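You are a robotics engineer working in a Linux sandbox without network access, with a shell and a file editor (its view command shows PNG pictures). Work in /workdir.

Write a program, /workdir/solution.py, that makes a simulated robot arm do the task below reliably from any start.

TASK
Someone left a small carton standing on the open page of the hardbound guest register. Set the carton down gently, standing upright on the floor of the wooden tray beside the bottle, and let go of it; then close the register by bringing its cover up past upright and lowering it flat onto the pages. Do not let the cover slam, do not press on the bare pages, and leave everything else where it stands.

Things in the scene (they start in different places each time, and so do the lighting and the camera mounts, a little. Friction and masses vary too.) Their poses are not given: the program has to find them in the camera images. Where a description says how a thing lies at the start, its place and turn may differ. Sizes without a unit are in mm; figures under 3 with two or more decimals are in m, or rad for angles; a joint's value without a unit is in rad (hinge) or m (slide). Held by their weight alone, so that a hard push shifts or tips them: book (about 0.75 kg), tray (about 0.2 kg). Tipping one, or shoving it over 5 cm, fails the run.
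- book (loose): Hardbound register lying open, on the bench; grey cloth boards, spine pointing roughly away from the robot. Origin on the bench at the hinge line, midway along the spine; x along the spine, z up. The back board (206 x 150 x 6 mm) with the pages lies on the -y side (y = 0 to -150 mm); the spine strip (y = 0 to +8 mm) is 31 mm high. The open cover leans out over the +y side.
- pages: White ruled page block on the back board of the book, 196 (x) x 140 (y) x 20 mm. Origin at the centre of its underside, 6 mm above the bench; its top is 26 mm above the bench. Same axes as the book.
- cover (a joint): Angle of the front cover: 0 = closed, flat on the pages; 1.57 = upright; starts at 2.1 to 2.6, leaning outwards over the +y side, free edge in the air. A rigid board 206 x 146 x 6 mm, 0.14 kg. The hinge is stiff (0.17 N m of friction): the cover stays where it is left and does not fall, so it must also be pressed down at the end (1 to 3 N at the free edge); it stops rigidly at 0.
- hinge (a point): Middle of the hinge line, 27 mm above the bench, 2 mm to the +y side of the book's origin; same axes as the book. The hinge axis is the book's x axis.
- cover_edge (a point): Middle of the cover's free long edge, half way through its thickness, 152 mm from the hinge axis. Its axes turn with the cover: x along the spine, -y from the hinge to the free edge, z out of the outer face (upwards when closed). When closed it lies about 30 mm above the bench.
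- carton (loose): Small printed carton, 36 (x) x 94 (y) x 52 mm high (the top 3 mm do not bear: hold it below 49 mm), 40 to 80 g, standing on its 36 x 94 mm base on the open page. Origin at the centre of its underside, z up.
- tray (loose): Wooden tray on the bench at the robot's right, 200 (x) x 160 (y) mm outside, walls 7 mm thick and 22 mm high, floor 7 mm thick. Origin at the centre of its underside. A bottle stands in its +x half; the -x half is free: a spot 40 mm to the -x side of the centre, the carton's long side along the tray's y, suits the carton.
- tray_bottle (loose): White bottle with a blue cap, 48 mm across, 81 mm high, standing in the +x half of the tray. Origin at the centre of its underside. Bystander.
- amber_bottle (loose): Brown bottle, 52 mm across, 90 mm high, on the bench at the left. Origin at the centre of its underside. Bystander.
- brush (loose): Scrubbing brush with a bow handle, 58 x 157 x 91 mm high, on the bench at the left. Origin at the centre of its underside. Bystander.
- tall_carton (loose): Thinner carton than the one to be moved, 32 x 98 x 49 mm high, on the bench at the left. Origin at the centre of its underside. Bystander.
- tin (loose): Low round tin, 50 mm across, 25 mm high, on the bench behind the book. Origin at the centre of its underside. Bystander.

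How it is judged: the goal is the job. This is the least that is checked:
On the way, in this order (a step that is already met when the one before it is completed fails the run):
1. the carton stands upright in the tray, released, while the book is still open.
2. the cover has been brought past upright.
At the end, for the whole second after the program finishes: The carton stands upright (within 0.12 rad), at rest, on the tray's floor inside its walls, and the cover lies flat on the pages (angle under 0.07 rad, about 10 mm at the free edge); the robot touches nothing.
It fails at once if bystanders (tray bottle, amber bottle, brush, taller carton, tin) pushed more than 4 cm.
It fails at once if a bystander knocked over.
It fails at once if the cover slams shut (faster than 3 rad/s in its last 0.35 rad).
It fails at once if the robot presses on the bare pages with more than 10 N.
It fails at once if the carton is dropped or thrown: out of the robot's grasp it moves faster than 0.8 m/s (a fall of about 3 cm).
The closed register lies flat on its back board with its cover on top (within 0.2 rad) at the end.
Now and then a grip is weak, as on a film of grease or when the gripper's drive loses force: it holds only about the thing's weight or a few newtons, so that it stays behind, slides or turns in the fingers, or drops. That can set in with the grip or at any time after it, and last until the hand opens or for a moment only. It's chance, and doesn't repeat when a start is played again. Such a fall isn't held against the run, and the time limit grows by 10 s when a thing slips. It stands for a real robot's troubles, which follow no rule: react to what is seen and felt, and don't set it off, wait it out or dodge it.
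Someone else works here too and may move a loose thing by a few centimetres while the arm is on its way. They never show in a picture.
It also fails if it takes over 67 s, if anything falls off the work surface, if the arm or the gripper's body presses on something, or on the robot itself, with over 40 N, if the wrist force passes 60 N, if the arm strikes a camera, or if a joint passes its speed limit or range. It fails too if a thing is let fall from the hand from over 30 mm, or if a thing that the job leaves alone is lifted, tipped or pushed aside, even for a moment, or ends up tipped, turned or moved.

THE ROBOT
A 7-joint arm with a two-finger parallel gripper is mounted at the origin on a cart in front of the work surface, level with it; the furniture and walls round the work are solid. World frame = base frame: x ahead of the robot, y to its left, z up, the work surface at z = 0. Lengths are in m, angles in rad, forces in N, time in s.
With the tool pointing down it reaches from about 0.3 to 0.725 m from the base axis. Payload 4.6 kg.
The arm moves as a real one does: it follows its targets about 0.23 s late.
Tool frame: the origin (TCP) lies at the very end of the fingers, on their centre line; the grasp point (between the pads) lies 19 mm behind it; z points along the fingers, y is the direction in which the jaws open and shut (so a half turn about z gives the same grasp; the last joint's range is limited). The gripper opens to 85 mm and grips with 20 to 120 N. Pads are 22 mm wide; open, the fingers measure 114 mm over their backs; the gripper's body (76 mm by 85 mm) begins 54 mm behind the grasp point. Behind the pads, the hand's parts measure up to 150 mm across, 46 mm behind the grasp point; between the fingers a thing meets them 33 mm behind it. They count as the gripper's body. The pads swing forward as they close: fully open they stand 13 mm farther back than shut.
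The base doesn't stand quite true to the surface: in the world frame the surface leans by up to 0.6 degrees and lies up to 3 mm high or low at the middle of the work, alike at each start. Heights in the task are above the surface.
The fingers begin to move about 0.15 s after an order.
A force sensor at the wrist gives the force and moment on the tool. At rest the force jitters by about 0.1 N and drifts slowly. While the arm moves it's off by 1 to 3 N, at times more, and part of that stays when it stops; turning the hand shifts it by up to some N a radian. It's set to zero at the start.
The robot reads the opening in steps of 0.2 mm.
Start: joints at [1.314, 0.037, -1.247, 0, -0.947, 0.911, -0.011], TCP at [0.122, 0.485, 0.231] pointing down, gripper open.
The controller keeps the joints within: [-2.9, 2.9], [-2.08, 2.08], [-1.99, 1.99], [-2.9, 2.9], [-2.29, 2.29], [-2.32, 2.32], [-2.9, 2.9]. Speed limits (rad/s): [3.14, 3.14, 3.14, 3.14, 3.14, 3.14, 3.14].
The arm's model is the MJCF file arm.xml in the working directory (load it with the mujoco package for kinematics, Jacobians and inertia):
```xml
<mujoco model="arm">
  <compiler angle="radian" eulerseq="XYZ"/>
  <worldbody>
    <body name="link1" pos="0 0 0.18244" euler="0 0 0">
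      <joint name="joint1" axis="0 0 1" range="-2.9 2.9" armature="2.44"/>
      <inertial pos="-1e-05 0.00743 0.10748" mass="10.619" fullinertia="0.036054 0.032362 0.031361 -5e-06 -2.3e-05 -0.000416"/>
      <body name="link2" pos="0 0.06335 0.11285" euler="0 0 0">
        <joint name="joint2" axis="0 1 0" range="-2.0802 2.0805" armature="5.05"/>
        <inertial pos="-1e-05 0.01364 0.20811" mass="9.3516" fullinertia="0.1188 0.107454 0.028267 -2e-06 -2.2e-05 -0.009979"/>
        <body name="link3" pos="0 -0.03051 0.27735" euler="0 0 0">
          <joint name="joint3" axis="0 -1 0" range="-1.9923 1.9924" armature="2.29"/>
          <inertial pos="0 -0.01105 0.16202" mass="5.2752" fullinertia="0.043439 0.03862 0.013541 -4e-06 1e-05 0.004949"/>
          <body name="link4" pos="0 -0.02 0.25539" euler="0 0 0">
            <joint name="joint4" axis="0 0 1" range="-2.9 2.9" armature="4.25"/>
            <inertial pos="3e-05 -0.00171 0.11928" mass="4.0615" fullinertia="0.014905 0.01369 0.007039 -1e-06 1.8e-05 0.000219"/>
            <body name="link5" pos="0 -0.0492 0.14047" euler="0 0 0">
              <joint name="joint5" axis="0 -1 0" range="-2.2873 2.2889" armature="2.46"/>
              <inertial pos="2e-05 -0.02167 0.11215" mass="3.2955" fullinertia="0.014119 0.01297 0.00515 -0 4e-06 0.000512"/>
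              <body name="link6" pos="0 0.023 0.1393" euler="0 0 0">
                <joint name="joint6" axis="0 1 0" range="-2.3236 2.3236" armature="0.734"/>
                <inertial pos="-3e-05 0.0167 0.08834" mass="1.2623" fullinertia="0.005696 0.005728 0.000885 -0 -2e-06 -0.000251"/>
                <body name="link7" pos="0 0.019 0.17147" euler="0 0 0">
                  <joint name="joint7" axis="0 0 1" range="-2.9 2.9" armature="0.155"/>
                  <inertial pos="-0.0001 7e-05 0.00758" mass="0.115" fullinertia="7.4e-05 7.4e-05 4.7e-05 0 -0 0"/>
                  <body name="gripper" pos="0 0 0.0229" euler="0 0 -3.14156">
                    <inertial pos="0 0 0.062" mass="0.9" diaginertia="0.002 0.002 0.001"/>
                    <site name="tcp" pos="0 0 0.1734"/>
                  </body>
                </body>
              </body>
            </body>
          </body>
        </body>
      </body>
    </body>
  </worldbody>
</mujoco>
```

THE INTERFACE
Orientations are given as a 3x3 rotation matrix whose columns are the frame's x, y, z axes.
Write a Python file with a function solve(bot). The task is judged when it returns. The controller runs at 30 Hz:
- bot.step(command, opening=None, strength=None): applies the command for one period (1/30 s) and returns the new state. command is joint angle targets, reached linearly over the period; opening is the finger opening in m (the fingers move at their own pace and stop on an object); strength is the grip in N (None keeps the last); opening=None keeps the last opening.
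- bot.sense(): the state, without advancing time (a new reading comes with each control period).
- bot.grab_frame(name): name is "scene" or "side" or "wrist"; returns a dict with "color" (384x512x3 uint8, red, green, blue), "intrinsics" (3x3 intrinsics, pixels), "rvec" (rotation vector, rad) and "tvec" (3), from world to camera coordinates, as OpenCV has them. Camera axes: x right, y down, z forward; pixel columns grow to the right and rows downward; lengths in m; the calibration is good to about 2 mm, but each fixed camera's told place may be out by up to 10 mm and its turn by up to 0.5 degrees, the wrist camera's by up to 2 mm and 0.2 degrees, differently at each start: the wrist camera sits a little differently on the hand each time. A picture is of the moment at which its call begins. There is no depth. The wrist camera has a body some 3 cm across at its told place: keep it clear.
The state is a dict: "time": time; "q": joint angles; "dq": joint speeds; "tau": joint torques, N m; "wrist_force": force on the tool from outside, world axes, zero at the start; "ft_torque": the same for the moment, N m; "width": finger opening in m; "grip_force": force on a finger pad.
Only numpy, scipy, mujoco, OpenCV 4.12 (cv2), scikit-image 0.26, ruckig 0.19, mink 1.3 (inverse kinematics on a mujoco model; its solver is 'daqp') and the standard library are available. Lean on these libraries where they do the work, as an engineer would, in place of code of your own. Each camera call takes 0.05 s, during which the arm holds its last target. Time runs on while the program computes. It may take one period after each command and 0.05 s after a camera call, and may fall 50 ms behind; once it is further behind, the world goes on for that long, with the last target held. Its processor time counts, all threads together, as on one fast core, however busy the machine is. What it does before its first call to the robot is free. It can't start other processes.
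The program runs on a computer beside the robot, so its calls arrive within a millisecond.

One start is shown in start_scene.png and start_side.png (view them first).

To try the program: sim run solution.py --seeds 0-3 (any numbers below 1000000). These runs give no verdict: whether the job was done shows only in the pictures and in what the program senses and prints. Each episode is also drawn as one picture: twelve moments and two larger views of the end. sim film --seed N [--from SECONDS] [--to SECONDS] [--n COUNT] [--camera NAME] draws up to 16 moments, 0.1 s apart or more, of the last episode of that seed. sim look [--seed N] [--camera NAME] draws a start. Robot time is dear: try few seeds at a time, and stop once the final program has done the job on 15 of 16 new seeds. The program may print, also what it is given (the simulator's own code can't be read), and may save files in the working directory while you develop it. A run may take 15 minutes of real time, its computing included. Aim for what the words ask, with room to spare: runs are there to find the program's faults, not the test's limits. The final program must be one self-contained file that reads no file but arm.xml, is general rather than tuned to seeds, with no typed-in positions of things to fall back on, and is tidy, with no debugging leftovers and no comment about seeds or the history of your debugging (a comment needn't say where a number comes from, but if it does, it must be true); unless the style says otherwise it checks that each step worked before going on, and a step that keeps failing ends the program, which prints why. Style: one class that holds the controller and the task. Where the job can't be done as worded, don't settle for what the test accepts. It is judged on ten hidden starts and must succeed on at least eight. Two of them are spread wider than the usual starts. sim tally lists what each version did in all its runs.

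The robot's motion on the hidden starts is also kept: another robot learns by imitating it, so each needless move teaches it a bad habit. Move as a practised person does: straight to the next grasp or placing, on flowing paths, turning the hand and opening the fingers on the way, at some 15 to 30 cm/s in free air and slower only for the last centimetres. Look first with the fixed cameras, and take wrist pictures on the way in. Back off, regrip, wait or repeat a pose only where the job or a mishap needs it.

View /workdir/start_scene.png

View /workdir/start_side.png

```bash
cd /workdir; ls -la; sim --help; sim run --help; sim look --help; sim film --help; nproc; free -g; python -V; pip list 2>/dev/null
```

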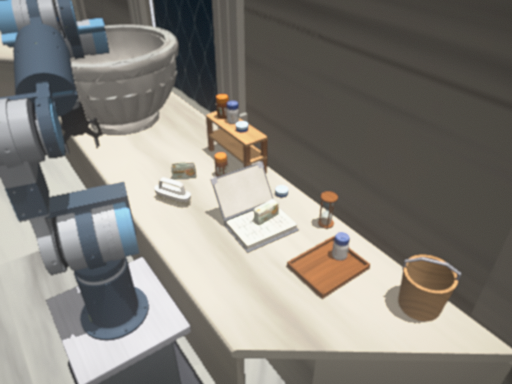

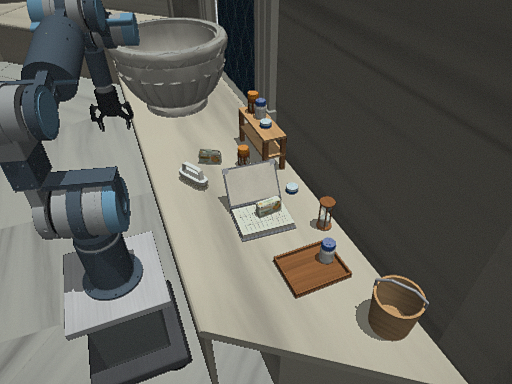

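```text
total 584
drwxr-xr-x  3 agent agent   4096 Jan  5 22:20 .
drwxr-xr-x 23 root  root    4096 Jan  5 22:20 ..
-rw-r--r--  1 agent agent   2422 Jan  1  1970 arm.xml
drwxr-xr-x  2 agent agent   4096 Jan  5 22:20 pics
-rw-r--r--  1 agent agent 247843 Jan  1  1970 start_scene.png
-rw-r--r--  1 agent agent 331280 Jan  1  1970 start_side.png
usage: sim [-h] {run,look,film,tally} ...

positional arguments:
  {run,look,film,tally}

options:
  -h, --help            show this help message and exit
usage: sim run [-h] [--seeds SEEDS] [--film] program

positional arguments:
  program

options:
  -h, --help     show this help message and exit
  --seeds SEEDS
  --film
usage: sim look [-h] [--seed SEED] [--camera CAMERA]

options:
  -h, --help       show this help message and exit
  --seed SEED
  --camera CAMERA
usage: sim film [-h] [--seed SEED] [--from START] [--to STOP] [--n N]
                [--camera CAMERA]

options:
  -h, --help       show this help message and exit
  --seed SEED
  --from START
  --to STOP
  --n N
  --camera CAMERA
4
               total        used        free      shared  buff/cache   available
Mem:               7           0           6           0           0           7
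Swap:              0           0           0
Python 3.13.15
```

```bash
cd /workdir; mkdir -p d; cat > cap.py <<'E'
import pickle,numpy as np,time,os
def solve(bot):
    s=bot.sense()
    f={n:bot.grab_frame(n) for n in("scene","side","wrist")}
    k=len([x for x in os.listdir('d') if x.startswith('s')])
    tag='%.6f'%f['side']['tvec'][0]
    pickle.dump((s,f),open(f'd/s{tag}.pkl','wb'))
    print(tag)
E
time sim run cap.py --seeds 0-7; ls d pics; sim tally
```

```text
seed 0: ran (1.45 s)
  peaks (forces smoothed over 0.04 s; joint_speed as a share of its limit): {'wrist_N': 0.04, 'joint_speed': 0.0}
  printed:
    -0.449930
seed 1: ran (1.45 s)
  peaks (forces smoothed over 0.04 s; joint_speed as a share of its limit): {'wrist_N': 0.04, 'joint_speed': 0.0}
  printed:
    -0.464929
seed 2: ran (1.45 s)
  peaks (forces smoothed over 0.04 s; joint_speed as a share of its limit): {'wrist_N': 0.04, 'joint_speed': 0.0}
  printed:
    -0.467934
seed 3: ran (1.45 s)
  peaks (forces smoothed over 0.04 s; joint_speed as a share of its limit): {'wrist_N': 0.04, 'joint_speed': 0.0}
  printed:
    -0.474530
seed 4: ran (1.45 s)
  peaks (forces smoothed over 0.04 s; joint_speed as a share of its limit): {'wrist_N': 0.04, 'joint_speed': 0.0}
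  printed:
    -0.476143
seed 5: ran (1.45 s)
  peaks (forces smoothed over 0.04 s; joint_speed as a share of its limit): {'wrist_N': 0.04, 'joint_speed': 0.0}
  printed:
    -0.451483
seed 6: ran (1.45 s)
  peaks (forces smoothed over 0.04 s; joint_speed as a share of its limit): {'wrist_N': 0.04, 'joint_speed': 0.0}
  printed:
    -0.462367
seed 7: ran (1.45 s)
  peaks (forces smoothed over 0.04 s; joint_speed as a share of its limit): {'wrist_N': 0.04, 'joint_speed': 0.0}
  printed:
    -0.463436
8 run
d:
s-0.449930.pkl
s-0.451483.pkl
s-0.462367.pkl
s-0.463436.pkl
s-0.464929.pkl
s-0.467934.pkl
s-0.474530.pkl
s-0.476143.pkl

pics:
version 1, cap.py: 8 runs, on seeds 0-7; peak wrist force 0 N, highest fall 0 mm, largest shift of a thing to be left alone 0 mm
The program as it stands hasn't run.

real	0m7.005s
user	0m0.018s
sys	0m0.004s
```

```bash
cd /workdir; i=0; for t in 449930 464929 467934 474530 476143 451483 462367 463436; do mv d/s-0.$t.pkl d/start$i.pkl; i=$((i+1)); done
cat > v.py <<'E'
import pickle,numpy as np,cv2
np.set_printoptions(precision=4,suppress=True)
o={'scene':[],'side':[]}
for i in range(8):
    s,f=pickle.load(open(f'd/start{i}.pkl','rb'))
    if i==0: print(s); cv2.imwrite('pics/w.png',f['wrist']['color'][...,::-1])
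    for n in f:
        R=cv2.Rodrigues(np.array(f[n]['rvec']))[0]; c=-R.T@f[n]['tvec']
        if i<3: print(n,c,R[2],R[0],np.array(f[n]['intrinsics']).ravel()[[0,4,2,5]])
        if n in o: o[n].append(cv2.resize(f[n]['color'][120:320,140:400,::-1],None,fx=2,fy=2,interpolation=cv2.INTER_CUBIC))
for n in o: cv2.imwrite(f'pics/{n}.png',np.vstack([np.hstack(o[n][:3]),np.hstack(o[n][3:6]),np.hstack(o[n][6:]+o[n][:1])]))
E
python v.py
```

View /workdir/pics/side.png

View /workdir/pics/scene.png

View /workdir/pics/w.png

```text
{'time': 0.0, 'q': array([ 1.3137,  0.0371, -1.2472,  0.0001, -0.9472,  0.9107, -0.0113]), 'dq': array([-0.0007, -0.0013, -0.0006,  0.0001, -0.    ,  0.0005,  0.0003]), 'tau': array([ -0.1119, -55.1325,  48.2821,  -3.0286,   5.3718,  -0.0226,
         0.0067]), 'wrist_force': array([0., 0., 0.]), 'ft_torque': array([-0.002 , -0.0013, -0.003 ]), 'grip_force': 0.0, 'width': 0.08547}
scene [-0.1331 -0.8398  0.9781] [ 0.465   0.6426 -0.609 ] [ 0.7971 -0.6032 -0.0279] [430.3691 430.3691 250.0834 194.1234]
side [ 0.1402 -0.8369  0.9757] [ 0.2961  0.6929 -0.6575] [ 0.9117 -0.4102 -0.0218] [372.5992 372.5992 257.325  194.2986]
wrist [0.1445 0.566  0.3736] [-0.0796 -0.318  -0.9447] [ 0.9698 -0.2438  0.0003] [408.4312 408.4312 261.1846 189.5152]
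scene [-0.1152 -0.8203  0.9768] [ 0.4735  0.6397 -0.6055] [ 0.8031 -0.5959 -0.0016] [430.3691 430.3691 250.0834 194.1234]
side [ 0.158  -0.8322  0.9993] [ 0.2831  0.6737 -0.6826] [ 0.9185 -0.3953 -0.0092] [372.5992 372.5992 257.325  194.2986]
wrist [0.1445 0.566  0.3736] [-0.0796 -0.318  -0.9447] [ 0.9698 -0.2438  0.0003] [408.4312 408.4312 261.1846 189.5152]
scene [-0.139  -0.8368  0.9827] [ 0.469   0.6381 -0.6106] [ 0.8071 -0.5904  0.003 ] [430.3691 430.3691 250.0834 194.1234]
side [ 0.1642 -0.8348  0.9951] [ 0.2929  0.7024 -0.6488] [ 0.9188 -0.3946 -0.0123] [372.5992 372.5992 257.325  194.2986]
wrist [0.1445 0.566  0.3736] [-0.0796 -0.318  -0.9447] [ 0.9698 -0.2438  0.0003] [408.4312 408.4312 261.1846 189.5152]
```

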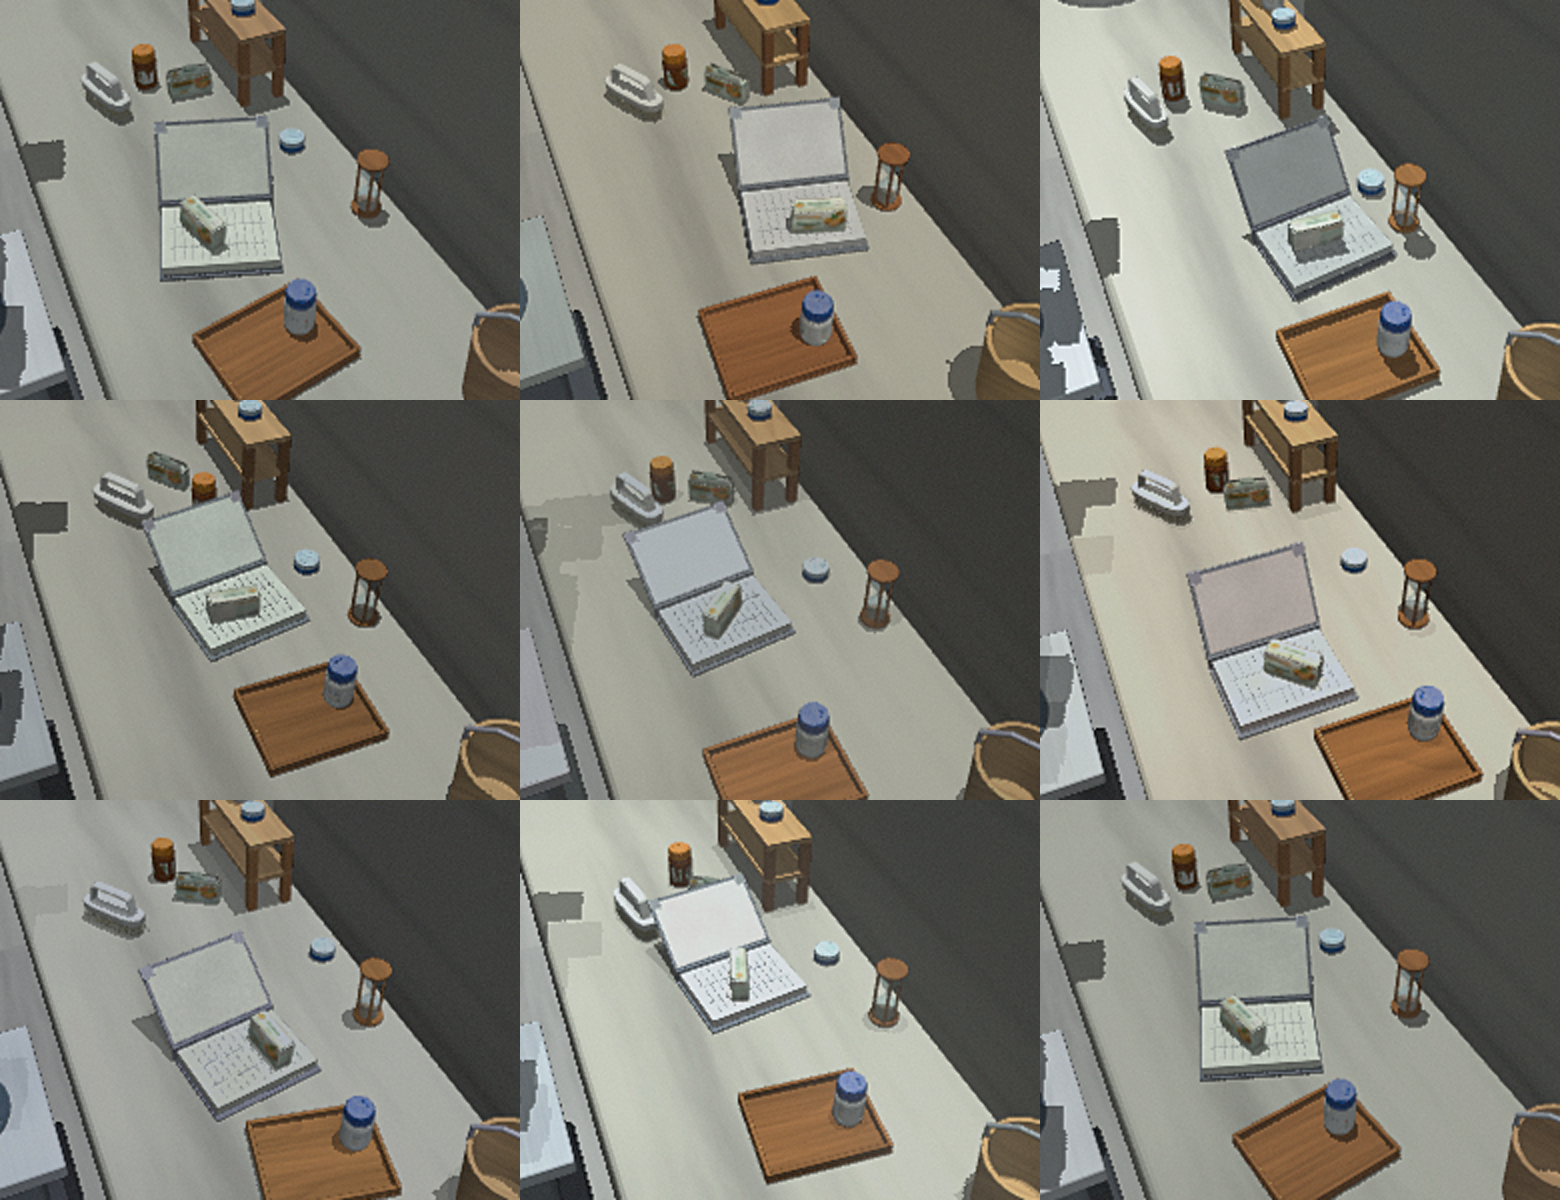

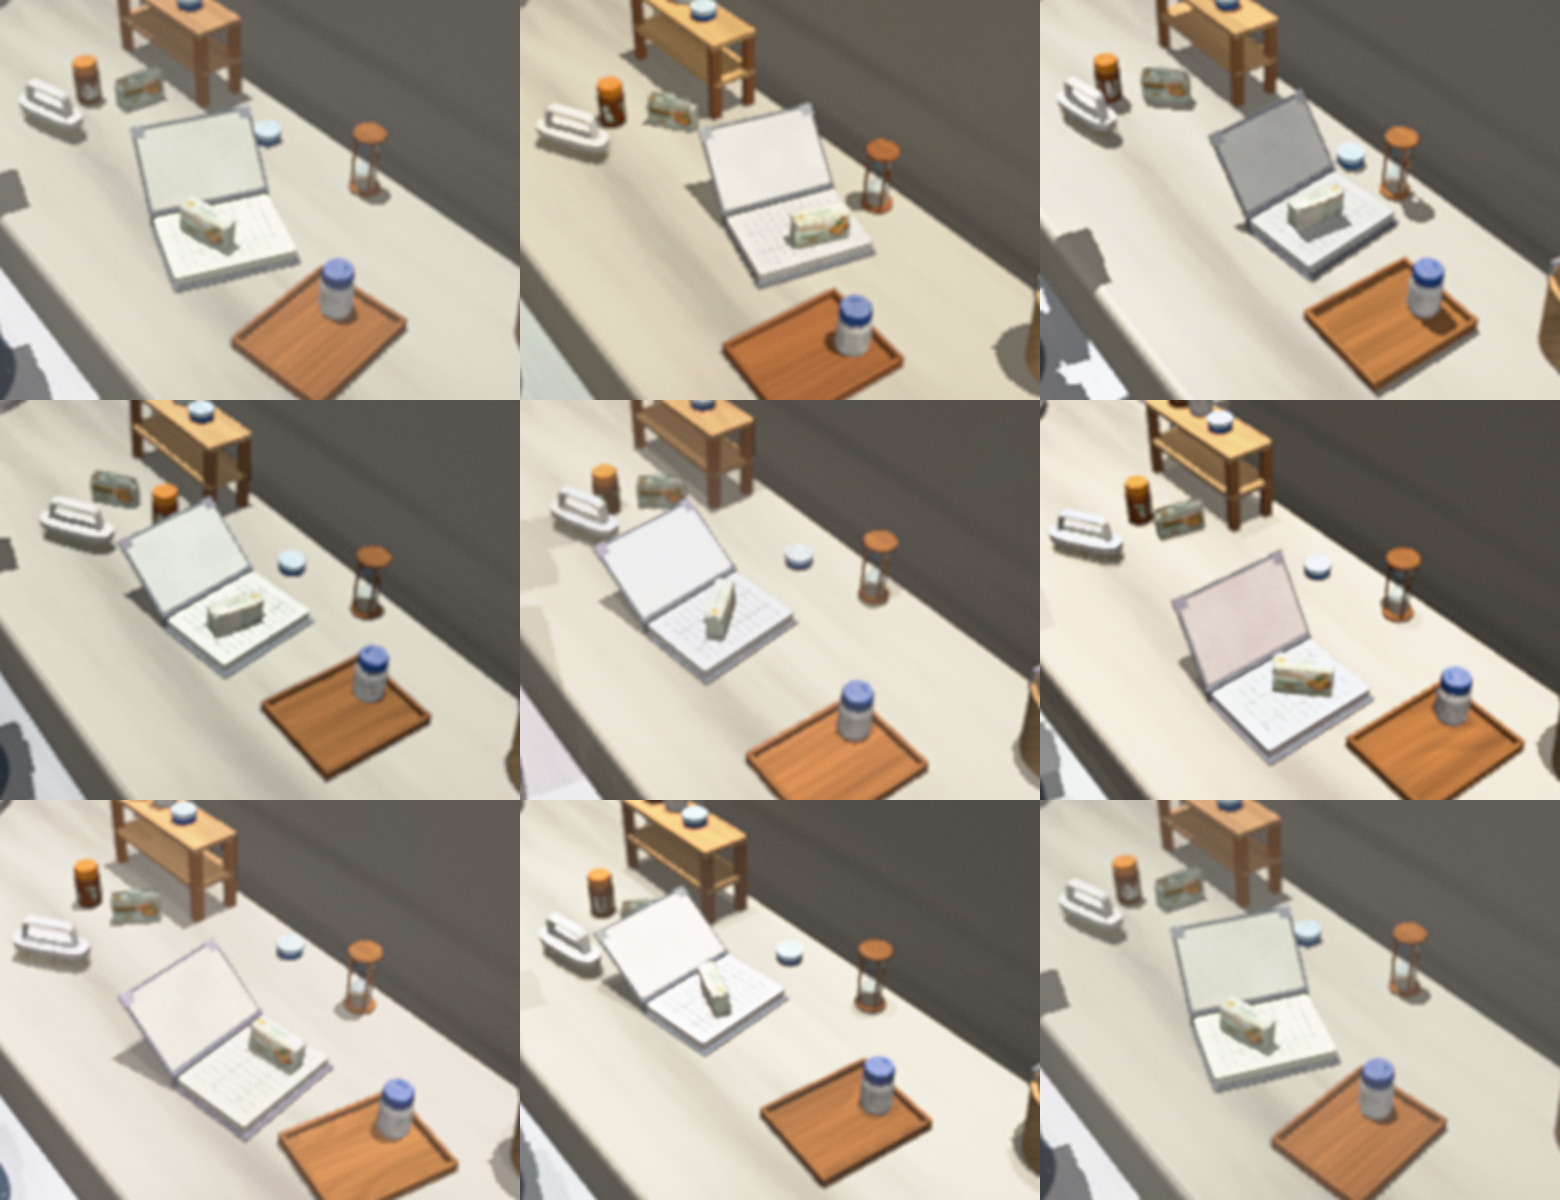

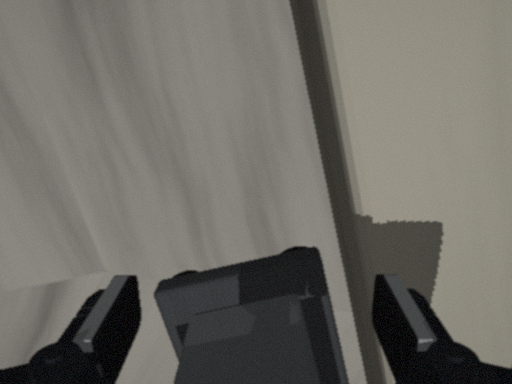

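```bash
cd /workdir; cat > fly.py <<'E'
import pickle,numpy as np,time,os,mujoco,mink
from scipy.spatial.transform import Rotation as Ro
m=mujoco.MjModel.from_xml_path('arm.xml'); cfg=mink.Configuration(m)
def solve(bot):
    s=bot.sense(); cfg.update(s['q'])
    T=cfg.get_transform_frame_to_world('tcp','site'); R0=T.rotation().as_matrix(); print(R0,T.translation())
    task=mink.FrameTask('tcp','site',1,0.3); post=mink.PostureTask(m,[1e-3,1e-3,1e-3,2e-2,1e-3,1e-3,1e-3]); post.set_target(s['q'])
    cur=np.r_[T.translation(),0]; log=[];fr=[{n:bot.grab_frame(n) for n in("scene","side","wrist")}]
    for g,n in (([.48,.0,.24,-1.3],80),([.5,-.03,.2,-2.9],50),([.5,-.22,.16,-2.9],40)):
        g=np.array(g)
        for i in range(n+20):
            u=min(1,(i+1)/n);p=cur+(g-cur)*u*u*(3-2*u)
            task.set_target(mink.SE3.from_rotation_and_translation(mink.SO3.from_matrix(Ro.from_euler('z',p[3]).as_matrix()@R0),p[:3]))
            t=time.process_time()
            for k in range(3): cfg.integrate_inplace(mink.solve_ik(cfg,[task,post],1.,'daqp',damping=1e-6),1.)
            t=time.process_time()-t
            s=bot.step(cfg.q); log.append((cfg.q.copy(),s,p))
            if n==80 and i in(40,55,65): fr.append({'wrist':bot.grab_frame('wrist'),'s':s})
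        cur=g; fr.append({'s':s,**{n:bot.grab_frame(n) for n in("scene","side","wrist")}}); print(s['q'],t)
    pickle.dump((log,fr),open('d/fly%.6f.pkl'%fr[0]['side']['tvec'][0],'wb'))
E
sim run fly.py --seeds 2-4; i=2; for t in 467934 474530 476143; do mv d/fly-0.$t.pkl d/fly$i.pkl; i=$((i+1)); done
python -c "
import pickle,numpy as np,cv2
rows=[]
for i in (2,3,4):
    log,fr=pickle.load(open(f'd/fly{i}.pkl','rb'))
    rows.append(np.hstack([fr[k]['wrist']['color'][...,::-1] for k in (2,4,5,6)]))
cv2.imwrite('pics/w.png',np.vstack(rows))
import matplotlib
"
```

View /workdir/pics/w.png

```text
seed 2: ran (9.72 s)
  peaks (forces smoothed over 0.04 s; joint_speed as a share of its limit): {'wrist_N': 0.69, 'joint_speed': 0.43}
  printed:
    [[ 2.43336660e-01  9.69941865e-01 -2.21251076e-04]
     [ 9.69941672e-01 -2.43336752e-01 -6.13977055e-04]
     [-6.49360568e-04 -6.51975127e-05 -9.99999787e-01]] [0.12159227 0.48478599 0.23104099]
    [-1.14827931e-02 -2.15734093e-02 -1.28040364e+00  5.92226728e-05
     -9.80054181e-01  9.03379579e-01 -3.68254068e-02] 0.0
    [-7.17718396e-02  3.50698657e-02 -1.31413382e+00  5.01029431e-04
     -9.39282954e-01  8.53098713e-01  1.50271829e+00] 0.0
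    [-4.24997013e-01  1.80285206e-01 -1.25819196e+00  7.46340447e-04
     -8.58998951e-01  8.44266000e-01  1.14985230e+00] 0.0
seed 3: ran (9.72 s)
  peaks (forces smoothed over 0.04 s; joint_speed as a share of its limit): {'wrist_N': 0.69, 'joint_speed': 0.43}
  printed:
    [[ 2.43343051e-01  9.69940262e-01 -2.16985411e-04]
     [ 9.69940079e-01 -2.43343139e-01 -5.99881276e-04]
     [-6.34650913e-04 -6.44859065e-05 -9.99999797e-01]] [0.12159648 0.48479143 0.23104033]
    [-1.14791143e-02 -2.15986030e-02 -1.28043050e+00  5.34502872e-05
     -9.80051224e-01  9.03370514e-01 -3.68187279e-02] 0.0
    [-7.17605118e-02  3.50696740e-02 -1.31413676e+00  4.81849957e-04
     -9.39284231e-01  8.53101128e-01  1.50273421e+00] 0.0
    [-4.24982177e-01  1.80283256e-01 -1.25819340e+00  7.28798871e-04
     -8.58994234e-01  8.44262711e-01  1.14988080e+00] 0.0
seed 4: ran (9.72 s)
  peaks (forces smoothed over 0.04 s; joint_speed as a share of its limit): {'wrist_N': 0.69, 'joint_speed': 0.43}
  printed:
    [[ 2.43332109e-01  9.69943006e-01 -2.21390449e-04]
     [ 9.69942822e-01 -2.43332200e-01 -6.01516833e-04]
     [-6.37308470e-04 -6.83677176e-05 -9.99999795e-01]] [0.12159469 0.48479058 0.23104096]
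    [-1.14829013e-02 -2.15969027e-02 -1.28042019e+00  5.96888879e-05
     -9.80046630e-01  9.03358548e-01 -3.68284506e-02] 0.0005062899999999648
    [-7.17645572e-02  3.50697087e-02 -1.31413165e+00  4.84313425e-04
     -9.39282226e-01  8.53085972e-01  1.50272663e+00] 0.0
    [-4.24983928e-01  1.80281202e-01 -1.25819714e+00  7.28518989e-04
     -8.59000061e-01  8.44259172e-01  1.14986354e+00] 0.0
seed 2 drawn, picture: /workdir/pics/film_11_2.png
seed 3 drawn, picture: /workdir/pics/film_11_3.png
seed 4 drawn, picture: /workdir/pics/film_11_4.png
3 run
Traceback (most recent call last):
  File "<string>", line 8, in <module>
    import matplotlib
ModuleNotFoundError: No module named 'matplotlib'
```

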